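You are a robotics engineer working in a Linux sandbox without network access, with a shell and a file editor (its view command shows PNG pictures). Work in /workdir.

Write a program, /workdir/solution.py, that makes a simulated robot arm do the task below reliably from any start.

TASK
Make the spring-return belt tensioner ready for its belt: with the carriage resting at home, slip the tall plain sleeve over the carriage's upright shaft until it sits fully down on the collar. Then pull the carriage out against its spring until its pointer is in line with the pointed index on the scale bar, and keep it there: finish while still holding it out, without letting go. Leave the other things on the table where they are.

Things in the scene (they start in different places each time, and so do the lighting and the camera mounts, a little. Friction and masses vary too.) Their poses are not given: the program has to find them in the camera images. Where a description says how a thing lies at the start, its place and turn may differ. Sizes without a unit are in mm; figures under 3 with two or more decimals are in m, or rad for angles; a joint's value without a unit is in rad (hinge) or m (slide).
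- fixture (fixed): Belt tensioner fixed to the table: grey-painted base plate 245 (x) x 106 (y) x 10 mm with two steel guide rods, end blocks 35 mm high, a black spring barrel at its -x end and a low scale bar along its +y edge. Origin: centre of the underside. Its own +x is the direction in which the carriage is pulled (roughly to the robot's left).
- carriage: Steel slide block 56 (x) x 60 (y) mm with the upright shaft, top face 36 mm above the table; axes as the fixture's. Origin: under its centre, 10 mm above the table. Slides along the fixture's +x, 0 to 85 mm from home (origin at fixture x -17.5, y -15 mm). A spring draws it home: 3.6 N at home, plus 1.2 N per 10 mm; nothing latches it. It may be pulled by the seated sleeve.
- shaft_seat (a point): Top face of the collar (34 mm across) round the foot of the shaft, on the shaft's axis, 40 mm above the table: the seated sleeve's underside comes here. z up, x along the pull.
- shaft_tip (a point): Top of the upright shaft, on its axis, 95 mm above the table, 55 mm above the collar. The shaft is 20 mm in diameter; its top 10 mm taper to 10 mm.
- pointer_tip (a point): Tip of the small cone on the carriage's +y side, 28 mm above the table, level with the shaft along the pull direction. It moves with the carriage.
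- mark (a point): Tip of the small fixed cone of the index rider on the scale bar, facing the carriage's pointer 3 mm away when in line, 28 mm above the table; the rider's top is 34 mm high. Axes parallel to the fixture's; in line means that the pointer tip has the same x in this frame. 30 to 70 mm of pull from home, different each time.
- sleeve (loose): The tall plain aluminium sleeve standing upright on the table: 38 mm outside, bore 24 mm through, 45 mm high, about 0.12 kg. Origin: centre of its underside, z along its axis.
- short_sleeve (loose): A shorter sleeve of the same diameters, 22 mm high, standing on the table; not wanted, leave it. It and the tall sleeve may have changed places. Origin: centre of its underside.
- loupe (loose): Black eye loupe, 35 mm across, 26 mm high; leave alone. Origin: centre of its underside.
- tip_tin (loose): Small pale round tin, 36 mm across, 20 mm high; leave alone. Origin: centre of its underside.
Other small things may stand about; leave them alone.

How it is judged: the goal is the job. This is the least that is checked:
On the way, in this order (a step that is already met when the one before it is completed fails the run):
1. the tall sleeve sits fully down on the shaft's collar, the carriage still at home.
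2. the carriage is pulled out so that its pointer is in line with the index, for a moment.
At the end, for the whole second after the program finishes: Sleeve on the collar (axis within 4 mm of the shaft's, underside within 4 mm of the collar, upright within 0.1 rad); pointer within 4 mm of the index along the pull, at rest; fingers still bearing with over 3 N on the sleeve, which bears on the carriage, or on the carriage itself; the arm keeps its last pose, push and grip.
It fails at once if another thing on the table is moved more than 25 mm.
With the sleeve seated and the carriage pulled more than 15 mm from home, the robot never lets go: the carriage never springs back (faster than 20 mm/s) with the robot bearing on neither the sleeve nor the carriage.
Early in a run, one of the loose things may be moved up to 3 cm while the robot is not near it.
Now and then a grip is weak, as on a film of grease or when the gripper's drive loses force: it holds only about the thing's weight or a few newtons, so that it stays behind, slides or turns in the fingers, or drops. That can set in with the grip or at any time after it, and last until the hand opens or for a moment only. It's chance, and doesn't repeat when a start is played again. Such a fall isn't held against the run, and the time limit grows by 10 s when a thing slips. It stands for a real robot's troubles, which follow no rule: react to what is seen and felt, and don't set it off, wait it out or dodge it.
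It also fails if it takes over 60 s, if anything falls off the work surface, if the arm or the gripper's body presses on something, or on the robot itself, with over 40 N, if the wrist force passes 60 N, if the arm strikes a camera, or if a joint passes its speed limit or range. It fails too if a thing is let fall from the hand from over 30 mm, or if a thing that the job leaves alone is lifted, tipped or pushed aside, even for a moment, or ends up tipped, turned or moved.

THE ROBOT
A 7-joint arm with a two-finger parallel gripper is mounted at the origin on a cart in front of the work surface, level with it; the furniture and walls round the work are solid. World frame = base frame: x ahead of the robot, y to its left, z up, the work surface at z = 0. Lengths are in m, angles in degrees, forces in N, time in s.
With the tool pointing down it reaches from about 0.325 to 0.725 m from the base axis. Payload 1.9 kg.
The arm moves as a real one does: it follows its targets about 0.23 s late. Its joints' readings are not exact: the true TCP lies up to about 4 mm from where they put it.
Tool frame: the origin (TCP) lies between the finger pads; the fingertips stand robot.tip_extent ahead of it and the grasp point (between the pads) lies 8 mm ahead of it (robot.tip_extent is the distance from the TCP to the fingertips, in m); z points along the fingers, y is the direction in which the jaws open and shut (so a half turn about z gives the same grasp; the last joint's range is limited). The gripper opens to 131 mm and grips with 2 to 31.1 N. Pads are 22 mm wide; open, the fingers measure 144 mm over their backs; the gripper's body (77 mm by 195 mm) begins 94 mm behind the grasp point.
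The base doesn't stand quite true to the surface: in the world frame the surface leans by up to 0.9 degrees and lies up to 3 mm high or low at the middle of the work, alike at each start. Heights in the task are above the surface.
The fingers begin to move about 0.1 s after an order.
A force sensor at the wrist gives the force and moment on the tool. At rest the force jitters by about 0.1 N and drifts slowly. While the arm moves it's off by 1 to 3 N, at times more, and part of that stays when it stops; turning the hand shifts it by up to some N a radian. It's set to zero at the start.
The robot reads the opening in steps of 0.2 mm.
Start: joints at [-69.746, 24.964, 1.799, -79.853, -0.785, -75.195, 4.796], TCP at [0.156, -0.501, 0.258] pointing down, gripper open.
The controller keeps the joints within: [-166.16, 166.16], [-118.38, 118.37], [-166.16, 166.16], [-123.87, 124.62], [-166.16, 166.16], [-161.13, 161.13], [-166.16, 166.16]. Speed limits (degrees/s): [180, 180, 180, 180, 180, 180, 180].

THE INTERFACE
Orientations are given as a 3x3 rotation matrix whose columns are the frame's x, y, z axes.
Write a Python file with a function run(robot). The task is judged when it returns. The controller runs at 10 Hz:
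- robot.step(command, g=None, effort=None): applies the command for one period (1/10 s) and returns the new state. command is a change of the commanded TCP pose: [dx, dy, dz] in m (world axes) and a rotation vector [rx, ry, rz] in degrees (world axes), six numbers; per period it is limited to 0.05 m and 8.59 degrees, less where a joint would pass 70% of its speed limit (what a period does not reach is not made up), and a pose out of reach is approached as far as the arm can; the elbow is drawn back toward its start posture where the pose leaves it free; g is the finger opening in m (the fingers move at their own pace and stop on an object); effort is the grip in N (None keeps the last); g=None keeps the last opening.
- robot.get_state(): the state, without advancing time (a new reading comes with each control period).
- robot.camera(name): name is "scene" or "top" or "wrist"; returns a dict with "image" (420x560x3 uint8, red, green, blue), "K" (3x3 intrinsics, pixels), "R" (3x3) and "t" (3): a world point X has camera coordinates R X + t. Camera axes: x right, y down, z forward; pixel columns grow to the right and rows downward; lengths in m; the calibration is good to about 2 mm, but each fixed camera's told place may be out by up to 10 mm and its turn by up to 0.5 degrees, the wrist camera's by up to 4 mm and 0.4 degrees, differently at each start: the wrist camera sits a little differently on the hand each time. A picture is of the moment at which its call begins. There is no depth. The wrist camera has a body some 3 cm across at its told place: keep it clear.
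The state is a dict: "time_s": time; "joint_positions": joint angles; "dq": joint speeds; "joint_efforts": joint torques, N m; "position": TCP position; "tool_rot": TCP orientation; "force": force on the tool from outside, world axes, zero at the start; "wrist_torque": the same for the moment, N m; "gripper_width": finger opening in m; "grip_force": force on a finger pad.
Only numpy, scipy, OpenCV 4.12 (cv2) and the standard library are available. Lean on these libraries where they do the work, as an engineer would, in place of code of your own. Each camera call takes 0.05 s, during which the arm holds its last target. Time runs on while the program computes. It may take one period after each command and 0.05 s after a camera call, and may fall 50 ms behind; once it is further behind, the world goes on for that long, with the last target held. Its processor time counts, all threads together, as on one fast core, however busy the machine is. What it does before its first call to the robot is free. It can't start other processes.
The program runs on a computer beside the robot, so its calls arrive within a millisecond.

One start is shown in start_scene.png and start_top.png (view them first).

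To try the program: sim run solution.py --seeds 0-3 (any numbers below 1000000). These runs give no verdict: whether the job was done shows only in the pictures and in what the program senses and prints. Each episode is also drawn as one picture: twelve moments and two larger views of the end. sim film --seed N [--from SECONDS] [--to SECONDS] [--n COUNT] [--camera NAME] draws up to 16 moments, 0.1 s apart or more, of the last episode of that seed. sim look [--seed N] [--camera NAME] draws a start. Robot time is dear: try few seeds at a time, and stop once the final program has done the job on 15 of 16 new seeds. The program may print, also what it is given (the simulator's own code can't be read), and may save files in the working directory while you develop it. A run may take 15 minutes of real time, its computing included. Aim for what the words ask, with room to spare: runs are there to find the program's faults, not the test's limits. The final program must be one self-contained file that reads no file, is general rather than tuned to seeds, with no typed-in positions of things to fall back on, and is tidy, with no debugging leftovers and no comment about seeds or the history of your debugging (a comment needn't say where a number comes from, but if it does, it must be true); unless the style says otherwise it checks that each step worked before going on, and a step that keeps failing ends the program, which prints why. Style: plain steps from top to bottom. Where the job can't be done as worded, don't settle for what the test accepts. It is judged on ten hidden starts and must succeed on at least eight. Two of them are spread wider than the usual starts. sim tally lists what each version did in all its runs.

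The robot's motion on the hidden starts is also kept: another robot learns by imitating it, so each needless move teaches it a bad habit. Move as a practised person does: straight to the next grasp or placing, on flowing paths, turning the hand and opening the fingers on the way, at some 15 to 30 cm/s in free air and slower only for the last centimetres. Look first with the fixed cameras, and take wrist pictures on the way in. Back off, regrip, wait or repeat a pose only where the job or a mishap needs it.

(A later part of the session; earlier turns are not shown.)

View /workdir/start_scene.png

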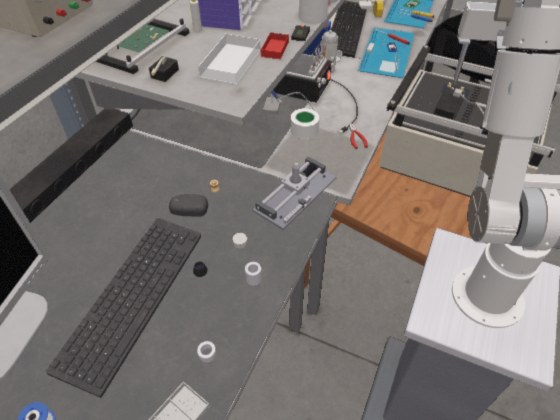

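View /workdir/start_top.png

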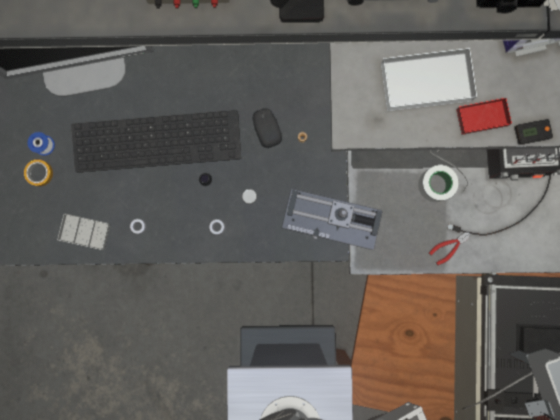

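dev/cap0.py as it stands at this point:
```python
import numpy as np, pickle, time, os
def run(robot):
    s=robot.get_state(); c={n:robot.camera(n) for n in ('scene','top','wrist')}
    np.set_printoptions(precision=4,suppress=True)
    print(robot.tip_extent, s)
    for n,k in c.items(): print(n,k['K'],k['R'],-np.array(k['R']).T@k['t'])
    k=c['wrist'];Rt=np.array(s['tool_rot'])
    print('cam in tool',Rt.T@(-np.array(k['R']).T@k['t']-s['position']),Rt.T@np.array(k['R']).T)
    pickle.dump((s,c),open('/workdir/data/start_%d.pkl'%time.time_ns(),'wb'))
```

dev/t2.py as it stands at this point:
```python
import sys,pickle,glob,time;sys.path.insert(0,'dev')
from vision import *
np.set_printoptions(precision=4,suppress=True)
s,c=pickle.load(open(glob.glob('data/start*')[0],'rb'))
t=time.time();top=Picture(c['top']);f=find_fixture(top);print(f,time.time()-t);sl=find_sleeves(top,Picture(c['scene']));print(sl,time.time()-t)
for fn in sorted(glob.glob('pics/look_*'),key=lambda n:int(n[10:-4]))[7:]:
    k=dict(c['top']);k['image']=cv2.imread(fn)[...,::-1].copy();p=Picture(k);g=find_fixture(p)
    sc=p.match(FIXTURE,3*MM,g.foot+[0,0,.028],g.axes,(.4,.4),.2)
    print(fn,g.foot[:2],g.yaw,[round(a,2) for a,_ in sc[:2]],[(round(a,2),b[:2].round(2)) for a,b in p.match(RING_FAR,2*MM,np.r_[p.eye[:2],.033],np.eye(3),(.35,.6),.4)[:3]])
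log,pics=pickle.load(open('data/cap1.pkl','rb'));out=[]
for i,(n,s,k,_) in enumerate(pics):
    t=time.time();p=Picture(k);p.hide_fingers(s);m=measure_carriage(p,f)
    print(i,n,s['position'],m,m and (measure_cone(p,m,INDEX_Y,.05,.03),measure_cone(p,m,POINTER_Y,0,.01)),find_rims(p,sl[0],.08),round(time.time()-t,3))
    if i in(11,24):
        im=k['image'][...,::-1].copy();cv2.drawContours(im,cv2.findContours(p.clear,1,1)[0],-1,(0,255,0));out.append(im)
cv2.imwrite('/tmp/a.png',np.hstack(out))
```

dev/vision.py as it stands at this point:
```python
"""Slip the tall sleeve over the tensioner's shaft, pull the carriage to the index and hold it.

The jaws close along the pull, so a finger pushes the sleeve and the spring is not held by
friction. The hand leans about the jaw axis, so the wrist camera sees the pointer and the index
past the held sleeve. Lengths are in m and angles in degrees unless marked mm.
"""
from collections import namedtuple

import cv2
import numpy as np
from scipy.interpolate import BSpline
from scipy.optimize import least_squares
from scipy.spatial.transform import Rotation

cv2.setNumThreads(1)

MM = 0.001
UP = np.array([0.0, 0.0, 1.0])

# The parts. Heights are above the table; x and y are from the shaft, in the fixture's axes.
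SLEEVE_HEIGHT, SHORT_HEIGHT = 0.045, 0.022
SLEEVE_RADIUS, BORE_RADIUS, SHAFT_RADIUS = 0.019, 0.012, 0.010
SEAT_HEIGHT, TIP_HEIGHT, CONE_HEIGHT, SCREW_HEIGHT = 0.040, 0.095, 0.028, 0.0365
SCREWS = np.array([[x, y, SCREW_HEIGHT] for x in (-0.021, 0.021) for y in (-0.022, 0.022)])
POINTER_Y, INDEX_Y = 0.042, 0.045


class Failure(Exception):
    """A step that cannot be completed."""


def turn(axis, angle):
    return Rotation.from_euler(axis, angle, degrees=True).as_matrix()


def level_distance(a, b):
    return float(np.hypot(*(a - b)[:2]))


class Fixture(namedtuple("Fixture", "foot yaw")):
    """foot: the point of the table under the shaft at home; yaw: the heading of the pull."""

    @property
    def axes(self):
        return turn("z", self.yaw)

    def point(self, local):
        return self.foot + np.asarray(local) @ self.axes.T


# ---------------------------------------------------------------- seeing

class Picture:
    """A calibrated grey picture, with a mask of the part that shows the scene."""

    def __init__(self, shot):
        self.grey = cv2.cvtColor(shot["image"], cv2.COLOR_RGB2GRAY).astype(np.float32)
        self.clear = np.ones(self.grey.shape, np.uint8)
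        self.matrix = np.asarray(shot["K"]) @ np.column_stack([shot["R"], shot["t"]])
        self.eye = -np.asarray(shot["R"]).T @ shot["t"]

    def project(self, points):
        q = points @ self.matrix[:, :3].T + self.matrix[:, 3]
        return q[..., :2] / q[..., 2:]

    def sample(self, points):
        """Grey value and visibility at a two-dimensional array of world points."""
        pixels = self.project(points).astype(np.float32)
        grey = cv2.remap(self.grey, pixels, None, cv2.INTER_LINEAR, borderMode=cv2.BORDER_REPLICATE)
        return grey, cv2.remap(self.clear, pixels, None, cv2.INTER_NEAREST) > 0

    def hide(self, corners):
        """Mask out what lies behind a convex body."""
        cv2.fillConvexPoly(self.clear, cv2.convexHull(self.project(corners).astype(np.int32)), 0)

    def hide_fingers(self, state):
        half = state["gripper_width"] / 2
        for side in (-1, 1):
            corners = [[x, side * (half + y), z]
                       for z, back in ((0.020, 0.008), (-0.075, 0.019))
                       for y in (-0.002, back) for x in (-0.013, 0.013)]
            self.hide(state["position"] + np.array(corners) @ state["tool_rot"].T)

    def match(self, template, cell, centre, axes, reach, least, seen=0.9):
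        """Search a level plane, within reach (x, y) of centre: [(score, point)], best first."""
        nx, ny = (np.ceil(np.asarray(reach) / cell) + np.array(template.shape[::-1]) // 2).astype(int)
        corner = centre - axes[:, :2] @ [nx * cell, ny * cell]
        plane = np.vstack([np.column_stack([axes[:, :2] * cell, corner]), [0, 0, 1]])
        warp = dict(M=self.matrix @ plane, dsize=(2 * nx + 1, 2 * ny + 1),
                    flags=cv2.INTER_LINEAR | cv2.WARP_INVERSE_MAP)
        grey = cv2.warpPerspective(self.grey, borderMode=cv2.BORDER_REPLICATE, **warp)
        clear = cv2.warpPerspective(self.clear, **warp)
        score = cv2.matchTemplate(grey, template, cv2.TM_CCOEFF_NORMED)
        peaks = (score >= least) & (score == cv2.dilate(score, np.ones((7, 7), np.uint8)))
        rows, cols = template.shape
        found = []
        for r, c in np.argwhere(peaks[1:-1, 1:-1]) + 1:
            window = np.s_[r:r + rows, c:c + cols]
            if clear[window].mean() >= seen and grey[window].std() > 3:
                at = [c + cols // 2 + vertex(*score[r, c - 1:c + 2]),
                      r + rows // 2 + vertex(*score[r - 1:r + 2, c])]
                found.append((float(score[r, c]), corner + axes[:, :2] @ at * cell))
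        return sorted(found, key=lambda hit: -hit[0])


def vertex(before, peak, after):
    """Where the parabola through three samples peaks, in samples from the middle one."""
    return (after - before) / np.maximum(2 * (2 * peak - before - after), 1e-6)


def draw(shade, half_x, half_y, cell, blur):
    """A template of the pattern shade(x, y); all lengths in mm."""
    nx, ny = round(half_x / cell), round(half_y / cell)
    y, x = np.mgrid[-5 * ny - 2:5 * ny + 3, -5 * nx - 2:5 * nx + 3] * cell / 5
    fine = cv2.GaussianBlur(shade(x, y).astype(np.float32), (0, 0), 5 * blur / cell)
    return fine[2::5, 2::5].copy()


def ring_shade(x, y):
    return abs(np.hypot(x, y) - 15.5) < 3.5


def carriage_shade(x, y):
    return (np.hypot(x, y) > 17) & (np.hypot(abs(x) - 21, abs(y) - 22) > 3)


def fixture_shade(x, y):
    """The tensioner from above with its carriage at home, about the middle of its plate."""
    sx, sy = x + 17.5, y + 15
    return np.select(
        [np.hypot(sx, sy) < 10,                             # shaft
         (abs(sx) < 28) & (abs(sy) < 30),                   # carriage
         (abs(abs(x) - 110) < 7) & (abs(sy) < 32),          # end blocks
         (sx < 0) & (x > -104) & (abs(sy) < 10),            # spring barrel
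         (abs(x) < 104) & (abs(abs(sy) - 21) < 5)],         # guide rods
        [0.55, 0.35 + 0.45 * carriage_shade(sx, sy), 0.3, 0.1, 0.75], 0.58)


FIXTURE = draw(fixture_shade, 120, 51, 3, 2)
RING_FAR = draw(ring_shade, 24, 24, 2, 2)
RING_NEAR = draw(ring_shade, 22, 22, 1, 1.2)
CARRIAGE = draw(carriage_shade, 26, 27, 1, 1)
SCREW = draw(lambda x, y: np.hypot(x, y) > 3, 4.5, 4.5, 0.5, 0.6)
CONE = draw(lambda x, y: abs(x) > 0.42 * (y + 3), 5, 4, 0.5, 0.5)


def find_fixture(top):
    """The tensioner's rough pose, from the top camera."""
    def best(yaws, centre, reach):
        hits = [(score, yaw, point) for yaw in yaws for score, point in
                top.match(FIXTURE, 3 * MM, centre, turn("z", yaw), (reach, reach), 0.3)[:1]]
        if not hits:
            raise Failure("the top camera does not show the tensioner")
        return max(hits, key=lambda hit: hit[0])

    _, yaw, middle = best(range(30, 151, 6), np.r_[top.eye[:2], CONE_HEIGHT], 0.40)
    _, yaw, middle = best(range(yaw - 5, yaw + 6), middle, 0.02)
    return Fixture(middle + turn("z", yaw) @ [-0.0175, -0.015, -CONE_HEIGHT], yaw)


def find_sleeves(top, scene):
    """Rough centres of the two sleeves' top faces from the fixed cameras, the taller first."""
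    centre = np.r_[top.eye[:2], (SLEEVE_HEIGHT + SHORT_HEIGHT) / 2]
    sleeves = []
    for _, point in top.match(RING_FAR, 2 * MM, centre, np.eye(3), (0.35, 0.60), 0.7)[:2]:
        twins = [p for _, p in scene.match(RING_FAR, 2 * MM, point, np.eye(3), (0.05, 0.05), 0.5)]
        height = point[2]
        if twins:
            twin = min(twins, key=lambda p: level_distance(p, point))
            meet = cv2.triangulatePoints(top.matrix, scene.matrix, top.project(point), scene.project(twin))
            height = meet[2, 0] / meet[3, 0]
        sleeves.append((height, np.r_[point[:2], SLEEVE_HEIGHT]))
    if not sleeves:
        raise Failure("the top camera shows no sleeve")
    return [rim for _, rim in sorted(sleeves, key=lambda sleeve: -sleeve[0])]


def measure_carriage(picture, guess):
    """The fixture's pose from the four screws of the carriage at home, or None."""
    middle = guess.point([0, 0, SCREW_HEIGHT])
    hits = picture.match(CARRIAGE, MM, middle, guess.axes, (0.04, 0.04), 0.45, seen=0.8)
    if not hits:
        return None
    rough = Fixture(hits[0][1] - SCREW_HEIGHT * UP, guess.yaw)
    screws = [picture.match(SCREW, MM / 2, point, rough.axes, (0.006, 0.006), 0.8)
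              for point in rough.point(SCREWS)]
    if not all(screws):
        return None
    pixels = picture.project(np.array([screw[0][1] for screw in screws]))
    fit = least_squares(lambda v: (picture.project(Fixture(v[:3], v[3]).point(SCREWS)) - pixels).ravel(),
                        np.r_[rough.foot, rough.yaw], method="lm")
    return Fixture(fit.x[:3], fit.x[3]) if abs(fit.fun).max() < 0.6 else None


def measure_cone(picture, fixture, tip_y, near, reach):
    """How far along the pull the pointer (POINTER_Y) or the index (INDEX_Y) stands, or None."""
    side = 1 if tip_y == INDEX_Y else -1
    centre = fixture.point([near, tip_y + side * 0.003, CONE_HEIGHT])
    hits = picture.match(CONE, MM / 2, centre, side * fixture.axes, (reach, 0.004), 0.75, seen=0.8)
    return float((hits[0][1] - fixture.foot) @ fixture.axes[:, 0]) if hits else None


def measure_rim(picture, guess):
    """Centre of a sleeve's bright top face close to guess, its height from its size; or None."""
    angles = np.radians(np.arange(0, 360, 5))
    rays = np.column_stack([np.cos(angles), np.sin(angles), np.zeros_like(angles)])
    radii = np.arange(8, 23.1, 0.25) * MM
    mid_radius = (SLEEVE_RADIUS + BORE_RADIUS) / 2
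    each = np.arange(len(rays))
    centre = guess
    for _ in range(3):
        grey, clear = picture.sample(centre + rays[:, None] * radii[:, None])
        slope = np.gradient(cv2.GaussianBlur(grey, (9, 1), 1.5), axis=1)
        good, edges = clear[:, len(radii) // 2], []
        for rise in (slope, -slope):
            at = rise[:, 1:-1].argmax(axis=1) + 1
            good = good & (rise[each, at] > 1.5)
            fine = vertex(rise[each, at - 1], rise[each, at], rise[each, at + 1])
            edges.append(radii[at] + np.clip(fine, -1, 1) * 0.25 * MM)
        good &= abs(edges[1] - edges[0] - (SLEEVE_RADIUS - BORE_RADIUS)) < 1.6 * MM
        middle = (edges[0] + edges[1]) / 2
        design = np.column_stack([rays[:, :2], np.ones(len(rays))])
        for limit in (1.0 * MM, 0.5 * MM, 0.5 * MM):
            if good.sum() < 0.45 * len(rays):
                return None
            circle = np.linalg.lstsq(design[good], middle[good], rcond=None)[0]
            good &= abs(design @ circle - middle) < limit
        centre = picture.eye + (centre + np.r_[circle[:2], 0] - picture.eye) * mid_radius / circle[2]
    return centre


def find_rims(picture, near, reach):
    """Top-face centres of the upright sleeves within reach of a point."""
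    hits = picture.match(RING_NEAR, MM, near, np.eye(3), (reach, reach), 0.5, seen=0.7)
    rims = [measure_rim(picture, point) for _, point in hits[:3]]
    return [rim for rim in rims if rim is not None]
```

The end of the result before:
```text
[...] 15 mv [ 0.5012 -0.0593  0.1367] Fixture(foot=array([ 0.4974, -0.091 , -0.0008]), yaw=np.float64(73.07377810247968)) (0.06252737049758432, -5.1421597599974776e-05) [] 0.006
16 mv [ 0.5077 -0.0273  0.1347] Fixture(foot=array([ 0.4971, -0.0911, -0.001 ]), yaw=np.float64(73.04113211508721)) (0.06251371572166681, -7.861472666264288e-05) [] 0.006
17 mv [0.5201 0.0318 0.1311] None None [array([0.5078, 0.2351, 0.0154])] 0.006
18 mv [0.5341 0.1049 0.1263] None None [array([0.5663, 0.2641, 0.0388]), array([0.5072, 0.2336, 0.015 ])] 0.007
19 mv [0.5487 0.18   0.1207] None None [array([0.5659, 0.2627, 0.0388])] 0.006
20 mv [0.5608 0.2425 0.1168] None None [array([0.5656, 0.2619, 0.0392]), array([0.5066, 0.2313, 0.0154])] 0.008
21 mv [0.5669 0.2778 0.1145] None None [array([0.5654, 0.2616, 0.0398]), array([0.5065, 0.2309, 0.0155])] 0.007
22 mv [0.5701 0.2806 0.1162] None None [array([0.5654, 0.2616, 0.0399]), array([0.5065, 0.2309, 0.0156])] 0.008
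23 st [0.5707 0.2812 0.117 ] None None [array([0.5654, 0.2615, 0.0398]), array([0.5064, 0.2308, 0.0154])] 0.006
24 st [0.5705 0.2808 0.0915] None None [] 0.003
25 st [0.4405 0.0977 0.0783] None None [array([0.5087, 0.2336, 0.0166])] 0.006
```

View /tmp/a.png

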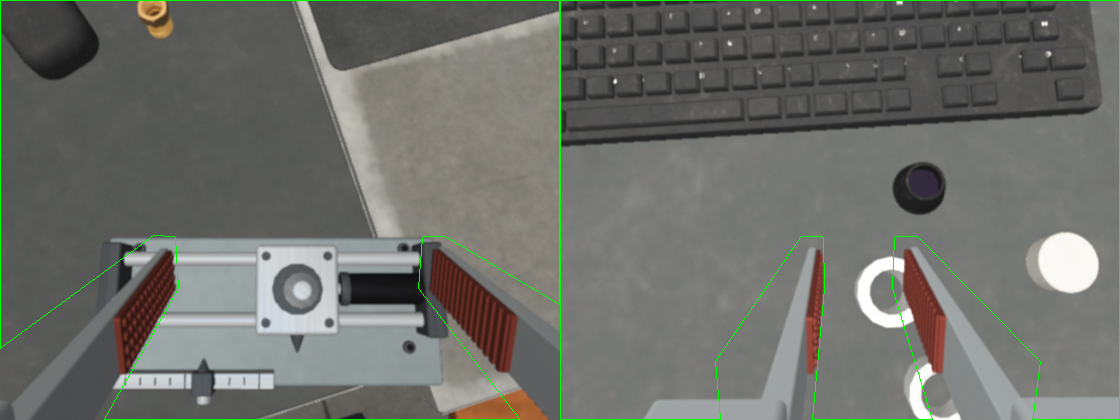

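```bash
cd /workdir; sed -i 's/(-0.075, 0.019)/(-0.075, 0.014)/' dev/vision.py
cat > dev/motion.py <<'E'


# ---------------------------------------------------------------- moving

START_TCP = np.array([0.156, -0.501, 0.258])
LEAN = 18
FREE_SPEED, ACCELERATION = 0.28, 0.6
OPENING, GRIP = 0.062, 30
GRASP_DEPTH = 0.014


def hand(yaw, lean=LEAN):
    """Tool orientation with the jaws along the heading yaw, leaning back about the jaw axis."""
    return turn("z", yaw - 90) @ turn("y", -lean) @ turn("x", 180)


def rotation_between(start, end):
    return Rotation.from_matrix(end @ start.T).as_rotvec(degrees=True)


class Arm:
    """Keeps the commanded pose and moves it along smooth paths."""

    def __init__(self, robot):
        self.robot = robot
        self.state = robot.get_state()
        jaws = -self.state["tool_rot"][:, 1]
        self.position = self.goal = START_TCP
        self.rot = self.goal_rot = hand(np.degrees(np.arctan2(jaws[1], jaws[0])), 0)
        self.velocity = np.zeros(3)
        self.opening = None
        self.period = 0.1

    def step(self, move=np.zeros(3), spin=np.zeros(3)):
        self.state = self.robot.step(np.r_[move, spin], self.opening, GRIP)
        self.position = self.position + move
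        self.rot = Rotation.from_rotvec(spin, degrees=True).as_matrix() @ self.rot
        self.velocity = move / self.period
        self.period = 0.1

    def look(self):
        picture = Picture(self.robot.camera("wrist"))
        picture.hide_fingers(self.state)
        self.period += 0.05
        return picture

    def travel(self, via, rot=None, speed=FREE_SPEED, end_speed=0.0, final=0.0):
        """Flow past the points via to the last of them, yielding the distance left at each step.

        The caller may change goal and goal_rot on the way. Changes and the turn of the hand
        are worked in before the final stretch of the path.
        """
        pace = np.linalg.norm(self.velocity)
        points = np.array([self.position, self.position + 0.2 * self.velocity, *via])
        knots = np.r_[0, 0, np.linspace(0, 1, len(points) - 1), 1, 1]
        path = BSpline(knots, points, 2)(np.linspace(0, 1, 200))
        along = np.r_[0, np.linalg.norm(np.diff(path, axis=0), axis=1).cumsum()]
        self.goal, self.goal_rot = points[-1], self.rot if rot is None else rot
        left, shift = along[-1], np.zeros(3)
        while left > 0:
            braking = min(np.sqrt(end_speed ** 2 + ACCELERATION * left), end_speed + 0.025 + 3 * left)
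            pace = min(pace + ACCELERATION * self.period, speed, braking)
            stride = min(pace * self.period, left)
            spin = rotation_between(self.rot, self.goal_rot)
            stride *= min(1, 7 * max(left - final, stride) / (stride * np.linalg.norm(spin) + 1e-9))
            share = stride / max(left - final, stride)
            left -= stride
            shift = shift + share * (self.goal - points[-1] - shift)
            point = np.array([np.interp(along[-1] - left, along, axis) for axis in path.T])
            self.step(point + shift - self.position, share * spin)
            yield left

    def go(self, *args, **kwargs):
        for _ in self.travel(*args, **kwargs):
            pass

    def in_hand(self, point):
        return (point - self.state["position"]) @ self.state["tool_rot"]


# ---------------------------------------------------------------- the steps

def run(robot):
    arm = Arm(robot)
    top, scene = Picture(robot.camera("top")), Picture(robot.camera("scene"))
    fixture = find_fixture(top)
    rim = find_sleeves(top, scene)[0]
    strokes = []
    for left in arm.travel([fixture.point([0.03, 0.06, 0.16])], hand(fixture.yaw, LEAN / 2), end_speed=FREE_SPEED):
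        picture = arm.look()
        seen = measure_carriage(picture, fixture)
        if seen:
            fixture = seen
            strokes.append(measure_cone(picture, fixture, INDEX_Y, 0.05, 0.035))
            print(left, seen, strokes[-1])
    stroke = np.median([s for s in strokes if s])
    grasp = rim - GRASP_DEPTH * UP
    arm.opening = OPENING
    for left in arm.travel([grasp + 0.11 * UP, grasp + 0.06 * UP, grasp], hand(fixture.yaw), final=0.05):
        rims = find_rims(arm.look(), rim, 0.055)
        print(left, rims)
        rims = [r for r in rims if r[2] - fixture.foot[2] > 0.03]
        if rims and left > 0.03:
            rim = rims[0]
            arm.goal = rim - GRASP_DEPTH * UP
    arm.step()
    arm.opening = 0
    for _ in range(10):
        arm.step()
        if arm.state["grip_force"] > 10:
            break
    held = arm.in_hand(measure_rim(arm.look(), rim))
    print("held", held, arm.in_hand(rim))

    def above(height):
        return fixture.foot + (height + SLEEVE_HEIGHT) * UP - arm.rot @ held
    p = arm.position
    for left in arm.travel([p + 0.09 * UP, above(0.13), above(0.100)], end_speed=0.02, final=0.02):
        picture = arm.look()
        now = measure_rim(picture, arm.state["position"] + arm.state["tool_rot"] @ held)
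        seen = measure_carriage(picture, fixture)
        print(left, now is not None and arm.in_hand(now) - held, seen)
        if now is None:
            for _ in range(10):
                arm.step(); arm.look()
            robot.camera("top"); robot.camera("scene")
            return
        if seen:
            fixture = seen
            arm.goal = above(0.100)
    zero = arm.state["force"]
    for left in arm.travel([above(0.045)], speed=0.08):
        arm.look()
        if (arm.state["force"] - zero)[2] > 5:
            print("blocked"); return
    for _ in range(25):
        arm.step(-0.7 * MM * UP)
        if (arm.state["force"] - zero)[2] > 3:
            break
    print("seat", arm.state["position"] - above(0.04))
    for left in arm.travel([arm.position + fixture.axes[:, 0] * (stroke + 0.002)], speed=0.08):
        arm.look()
    for _ in range(8):
        arm.step()
        picture = arm.look()
        print([measure_cone(picture, fixture, y, stroke, 0.015) for y in (POINTER_Y, INDEX_Y)])
E
cat > dev/wrap.py <<'E'


import pickle as _pk, time as _tm
np.set_printoptions(precision=4, suppress=True, legacy='1.25')
_run = run
class _Rec:
    def __init__(s, r): s.r=r; s.log=[]; s.pics=[]; s.tip_extent=r.tip_extent
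    def step(s, c, g=None, effort=None):
        st=s.r.step(c,g,effort); s.log.append((np.array(c),g,st)); return st
    def get_state(s): return s.r.get_state()
    def camera(s, n):
        st=s.r.get_state(); k=s.r.camera(n); s.pics.append((n,st,k)); return k
def run(robot):
    r=_Rec(robot)
    try: _run(r)
    finally:
        import os
        fn='/workdir/data/run_%03d.pkl'%len(os.listdir('/workdir/data'))+str(_tm.time_ns()%997)
        print('log',fn); _pk.dump((r.log,r.pics),open(fn,'wb'))
E
cat > dev/show.py <<'E'
import sys,pickle,numpy as np,cv2
np.set_printoptions(precision=1,suppress=True,linewidth=200)
log,pics=pickle.load(open(sys.argv[1],'rb'));a,b=float(sys.argv[2]),float(sys.argv[3])
P=np.array([.156,-.501,.258])
for c,g,s in log:
    P=P+c[:3]
    if a<=s['time_s']<=b: print('%.2f'%s['time_s'],s['position']*1e3,'e',(P-s['position'])*1e3,'F',s['force'],'w %.1f g %.1f'%(s['gripper_width']*1e3,s['grip_force']),s['joint_positions'].round() if len(sys.argv)>4 else '')
pp=[p for p in pics if a<=p[1]['time_s']<=b];im=[]
for i in np.linspace(0,len(pp)-1,9).round().astype(int):
    m=pp[i][2]['image'][...,::-1].copy();cv2.putText(m,'%.2f'%pp[i][1]['time_s'],(5,20),0,.7,(0,255,255),2);im.append(m)
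cv2.imwrite('/tmp/a.png',np.vstack([np.hstack(im[i:i+3]) for i in (0,3,6)]))
E
cat dev/vision.py dev/motion.py dev/wrap.py > dev/try.py; sim run dev/try.py --seeds 0
```

```text
seed 0: ran (12.51 s, 0.06 s of it while the program computed)
  peaks (forces smoothed over 0.04 s; joint_speed as a share of its limit): {'wrist_N': 17.01, 'joint_speed': 0.26}
  printed:
    0.11479848444582852 Fixture(foot=array([ 0.4952, -0.089 ,  0.0014]), yaw=72.93636714332797) 0.062457869518548245
    0.07279848444582851 Fixture(foot=array([ 0.4952, -0.089 ,  0.0003]), yaw=72.91513512752587) 0.06257752358913425
    0.0307984844458285 Fixture(foot=array([ 0.495 , -0.0893, -0.0002]), yaw=72.93651855833492) 0.06252936818823218
    0.0 Fixture(foot=array([ 0.4949, -0.0897, -0.0001]), yaw=72.88262186824778) 0.06238919837027788
    0.4003298627426721 []
    0.3583298627426721 []
    0.31632986274267205 []
    0.274329862742672 []
    0.232329862742672 [array([0.5656, 0.2652, 0.039 ])]
    0.190329862742672 [array([0.5654, 0.2645, 0.0388])]
    0.148329862742672 [array([0.5652, 0.2638, 0.0387])]
    0.10632986274267198 [array([0.5059, 0.2326, 0.0145])]
    0.06844248823577229 [array([0.5057, 0.2319, 0.0144])]
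    0.03804555432488374 [array([0.5648, 0.262 , 0.0393]), array([0.5057, 0.2315, 0.0148])]
    0.017175054878686057 [array([0.5649, 0.2618, 0.0399])]
    0.005696280183277329 [array([0.565 , 0.2617, 0.0404])]
    0.0 [array([0.565 , 0.2617, 0.0406])]
    held [ 0.0051  0.0019 -0.0143] [ 0.0043 -0.0001 -0.013 ]
    0.41675406636120066 [ 0. -0. -0.] None
    0.38975406636120064 [ 0.      0.     -0.0001] None
    0.3492540663612006 [ 0. -0. -0.] None
    0.30725406636120056 [-0.      0.      0.0001] None
    0.2652540663612005 [0. 0. 0.] None
    0.22325406636120051 [-0.      0.      0.0001] None
    0.1812540663612005 [-0.  0.  0.] None
    0.1392540663612005 [ 0.  0. -0.] None
    0.09725406636120049 [ 0.  0. -0.] None
    0.06089571249477514 [-0.0001  0.      0.0003] Fixture(foot=array([ 0.495 , -0.0909, -0.001 ]), yaw=72.76293211608011)
    0.03206704414746044 [ 0. -0. -0.] None
    0.011045505288691894 [ 0.     -0.     -0.0001] None
    0.0 [-0.0003 -0.0001  0.0006] None
    seat [ 0.0007 -0.0004 -0.0023]
    [0.05004976573213935, 0.06264839717000721]
    [0.05163723099976779, 0.06263493555039167]
    [0.05207419923692941, 0.06260335297137498]
    [0.05217249252647161, 0.06266304390877485]
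    [0.052207266040146354, 0.0626852964684367]
    [0.052214803777635085, 0.06269240716844797]
    [0.05221113372594117, 0.06268244486302137]
    [0.05221096187084913, 0.06268565977364778]
    log /workdir/data/run_002.pkl353
seed 0 drawn, picture: /workdir/pics/film_3_0.png
1 run
```

```bash
cd /workdir; python3 dev/show.py data/run_002* 4 13 j
```

View /tmp/a.png

```text
4.01 [563.5 262.2  80.1] e [  1.4  -0.1 -37.6] F [-1.   0.6 -0.8] w 62.0 g 0.0 [ 28.  38.  11. -94. -32. -42.  76.]
4.16 [563.4 262.6  55.4] e [  1.4  -0.5 -24.4] F [-0.9 -1.5 -0.9] w 62.0 g 0.0 [ 29.  41.   9. -95. -33. -38.  78.]
4.31 [563.8 262.3  38.9] e [  1.1  -0.2 -13.6] F [-0.8 -0.1 -1.1] w 62.0 g 0.0 [ 30.  43.   7. -95. -34. -36.  79.]
4.46 [564.5 262.   29.9] e [ 0.3  0.1 -4.7] F [-0.6 -0.  -0.6] w 62.0 g 0.0 [ 31.  44.   6. -95. -34. -35.  79.]
4.56 [564.3 261.6  26.9] e [ 0.5  0.4 -1.6] F [-0.5  0.2 -0.4] w 62.0 g 0.0 [ 31.  44.   6. -95. -33. -34.  79.]
4.66 [564.5 261.5  25.7] e [ 0.4  0.5 -0.4] F [-0.8 -0.4 -0.1] w 48.7 g 0.0 [ 32.  44.   5. -95. -33. -34.  79.]
4.76 [564.8 262.   25.6] e [ 0.1  0.  -0.3] F [-1.1 -0.1  0.3] w 38.2 g 30.0 [ 32.  44.   5. -95. -33. -34.  78.]
4.91 [564.9 262.   25.6] e [-0.   0.1 13.2] F [-0.7 -0.3  0.4] w 38.2 g 30.0 [ 32.  45.   4. -95. -32. -34.  78.]
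5.06 [563.1 260.9  29.8] e [ 1.7  1.2 35.9] F [-0.9 -0.6 -3. ] w 38.2 g 30.0 [ 32.  44.   4. -95. -31. -34.  77.]
5.21 [565.2 261.6  51.2] e [ -4.3 -19.6  46.9] F [ 0.1 -0.5 -2.1] w 38.2 g 30.0 [ 32.  42.   4. -94. -30. -36.  75.]
5.36 [564.4 252.1  80. ] e [-11.1 -47.8  34.5] F [-0.2  0.3 -0.4] w 38.2 g 30.0 [ 31.  39.   5. -94. -28. -39.  72.]
5.51 [559.2 225.7 103.1] e [-13.8 -61.4  21.7] F [-0.9 -0.9 -0.8] w 38.2 g 30.0 [ 29.  35.   5. -97. -26. -39.  69.]
5.66 [552.3 189.  118.6] e [-15.1 -65.1  13.7] F [-0.2 -0.4 -1. ] w 38.2 g 30.0 [  27.   32.    4. -100.  -25.  -38.   65.]
5.81 [544.6 149.5 129. ] e [-15.5 -66.5   9. ] F [-0.1 -0.9 -1.1] w 38.2 g 30.0 [  23.   28.    3. -103.  -23.  -37.   60.]
5.96 [536.6 108.9 136.4] e [-15.7 -66.8   6.2] F [-0.2 -0.7 -1.2] w 38.2 g 30.0 [  20.   26.    2. -106.  -22.  -35.   55.]
6.11 [528.5  68.  142.1] e [-15.7 -67.    3.9] F [-0.7 -0.9 -1.1] w 38.2 g 30.0 [  16.   23.    2. -109.  -20.  -34.   50.]
6.26 [520.2  26.9 146.3] e [-14.6 -61.5   0.6] F [-1.9 -1.8 -1.2] w 38.2 g 30.0 [  11.   21.    2. -111.  -18.  -33.   43.]
6.41 [512.4 -11.3 148.6] e [-12.3 -52.2  -4.3] F [-1.2 -1.3 -1.7] w 38.2 g 30.0 [   6.   20.    2. -113.  -15.  -32.   37.]
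6.56 [505.6 -44.4 148. ] e [ -9.4 -39.1 -10.2] F [-2.4 -2.6 -1.9] w 38.2 g 30.0 [   2.   19.    2. -114.  -13.  -31.   31.]
6.71 [500.4 -69.1 144.2] e [ -5.3 -19.8 -15.4] F [-0.5 -1.2 -1.3] w 38.2 g 30.0 [  -2.   19.    1. -114.  -12.  -30.   26.]
6.86 [497.9 -82.3 137.3] e [ -3.5  -9.8 -19.9] F [-0.9 -0.6 -1.2] w 38.2 g 30.0 [  -3.   20.    1. -115.  -11.  -28.   24.]
7.01 [495.8 -88.5 125.2] e [ -1.4  -4.  -19.8] F [-1.1 -0.6 -1.7] w 38.2 g 30.0 [  -4.   21.    1. -115.  -10.  -26.   23.]
7.16 [494.9 -91.5 112.7] e [ -0.4  -0.1 -19.2] F [-1.4  1.4  0.9] w 38.2 g 30.0 [  -4.   23.    0. -116.  -10.  -24.   22.]
7.31 [494.7 -90.3 100.1] e [  0.1   0.2 -18.5] F [-1.2  2.5 -1.5] w 38.2 g 30.0 [  -3.   24.   -1. -116.  -10.  -22.   22.]
7.46 [495.  -90.3  88.4] e [  0.1   1.4 -14. ] F [-1.3  2.4 -1.5] w 38.2 g 30.0 [  -2.   26.   -1. -117.  -10.  -20.   22.]
7.61 [494.9 -90.4  79.3] e [ 0.2  1.5 -5.4] F [-0.8  0.8 -2.1] w 38.2 g 30.0 [  -2.   27.   -2. -117.  -10.  -19.   23.]
7.76 [495.1 -90.3  75.3] e [ 0.   1.4 -2.2] F [-0.7  0.2 -1.8] w 38.2 g 30.0 [  -1.   28.   -3. -117.  -10.  -18.   22.]
7.86 [495.  -90.   74.1] e [ 0.1  1.1 -1.6] F [-0.6 -0.2 -1.6] w 38.2 g 30.0 [  -1.   28.   -3. -117.   -9.  -18.   22.]
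7.96 [494.5 -89.7  72.9] e [ 0.6  0.8 -1.1] F [-0.9 -0.1 -1.8] w 38.2 g 30.0 [  -1.   28.   -3. -117.   -9.  -18.   22.]
8.06 [494.7 -89.4  72.1] e [ 0.4  0.5 -1. ] F [-0.6 -0.1 -2. ] w 38.2 g 30.0 [  -0.   28.   -4. -117.   -8.  -18.   22.]
8.16 [494.9 -89.3  71.4] e [ 0.1  0.4 -1.1] F [-0.8 -0.2 -1.7] w 38.2 g 30.0 [  -0.   28.   -4. -117.   -8.  -18.   21.]
8.26 [495.  -89.2  70.7] e [ 0.1  0.3 -1.1] F [-0.4 -0.2 -1.6] w 38.2 g 30.0 [  -0.   28.   -4. -117.   -8.  -17.   21.]
8.36 [495.1 -89.2  70. ] e [ 0.   0.3 -1. ] F [-0.9 -0.6 -1.6] w 38.2 g 30.0 [   0.   29.   -4. -117.   -7.  -17.   20.]
8.46 [495.1 -89.2  69.3] e [ 0.   0.3 -1. ] F [-0.8 -0.1 -1.5] w 38.2 g 30.0 [   0.   29.   -5. -117.   -7.  -17.   20.]
8.56 [495.1 -89.1  68.5] e [ 0.   0.3 -1. ] F [-0.6 -0.2 -1.5] w 38.2 g 30.0 [   1.   29.   -5. -117.   -7.  -17.   20.]
8.66 [495.1 -89.1  67.9] e [-0.   0.3 -1. ] F [-0.9 -0.5 -2. ] w 38.2 g 30.0 [   1.   29.   -5. -117.   -6.  -17.   19.]
8.76 [495.1 -89.1  67.2] e [-0.   0.3 -1. ] F [-0.5  0.  -1.6] w 38.2 g 30.0 [   1.   29.   -5. -117.   -6.  -17.   19.]
8.86 [495.2 -89.1  66.5] e [-0.1  0.3 -1.1] F [-1.2 -0.  -0.2] w 38.2 g 30.0 [   1.   29.   -5. -116.   -5.  -17.   19.]
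8.96 [495.8 -89.3  66.5] e [-0.7  0.4 -1.8] F [-1.4 -0.1  1.7] w 38.2 g 30.0 [   1.   29.   -6. -116.   -5.  -17.   19.]
9.06 [496.3 -89.5  66.4] e [ 0.7  6.9 -2.3] F [-2.7  0.1  5.2] w 38.2 g 30.0 [   1.   30.   -6. -116.   -5.  -17.   18.]
9.21 [496.9 -88.7  66.4] e [ 3.7 17.6 -2.4] F [-5.  -3.5  9.5] w 38.2 g 30.0 [   2.   30.   -7. -116.   -4.  -17.   18.]
9.36 [498.7 -82.7  66.4] e [ 5.4 23.  -2.3] F [-6.1 -3.2 12.2] w 38.2 g 30.0 [   4.   30.   -7. -116.   -4.  -17.   19.]
9.51 [501.6 -73.2  66.5] e [ 6.1 25.  -2.2] F [-6.9 -4.7 12.5] w 38.2 g 30.0 [   6.   31.   -8. -115.   -4.  -17.   20.]
9.66 [504.7 -63.1  66.5] e [ 6.6 26.4 -1.9] F [-6.6 -6.6 13.1] w 38.2 g 30.0 [   8.   31.   -9. -114.   -4.  -18.   22.]
9.81 [507.3 -52.9  66.5] e [ 6.4 24.  -1.8] F [-8.1 -7.2 13.7] w 38.2 g 30.0 [  10.   32.  -10. -114.   -4.  -18.   23.]
9.96 [509.9 -44.1  66.5] e [ 4.3 16.9 -1.8] F [-8.  -8.1 12.8] w 38.2 g 30.0 [  12.   32.  -11. -113.   -3.  -19.   24.]
10.11 [511.3 -39.5  66.5] e [ 2.9 12.2 -1.8] F [-7.7 -8.4 12.6] w 38.2 g 30.0 [  13.   32.  -11. -113.   -3.  -19.   25.]
10.26 [511.8 -38.   66.5] e [ 2.4 10.7 -1.8] F [-7.7 -8.6 12.2] w 38.2 g 30.0 [  13.   32.  -12. -113.   -3.  -19.   25.]
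10.41 [511.9 -37.6  66.5] e [ 2.3 10.3 -1.8] F [-7.6 -8.8 12.3] w 38.2 g 30.0 [  13.   32.  -12. -113.   -3.  -19.   25.]
10.56 [511.9 -37.5  66.5] e [ 2.3 10.2 -1.8] F [-7.6 -8.7 12.4] w 38.2 g 30.0 [  13.   32.  -12. -113.   -3.  -19.   25.]
10.71 [511.9 -37.4  66.5] e [ 2.3 10.1 -1.8] F [-7.5 -8.8 12.1] w 38.2 g 30.0 [  14.   32.  -12. -113.   -3.  -19.   25.]
10.86 [511.9 -37.4  66.5] e [ 2.3 10.1 -1.8] F [-7.3 -8.8 12.4] w 38.2 g 30.0 [  14.   33.  -12. -113.   -3.  -19.   24.]
11.01 [511.9 -37.4  66.5] e [ 2.3 10.1 -1.8] F [-7.5 -8.8 12.3] w 38.2 g 30.0 [  14.   33.  -12. -113.   -2.  -19.   24.]
11.16 [511.9 -37.4  66.5] e [ 2.3 10.1 -1.8] F [-7.7 -8.8 12.4] w 38.2 g 30.0 [  14.   33.  -12. -113.   -2.  -19.   24.]
```

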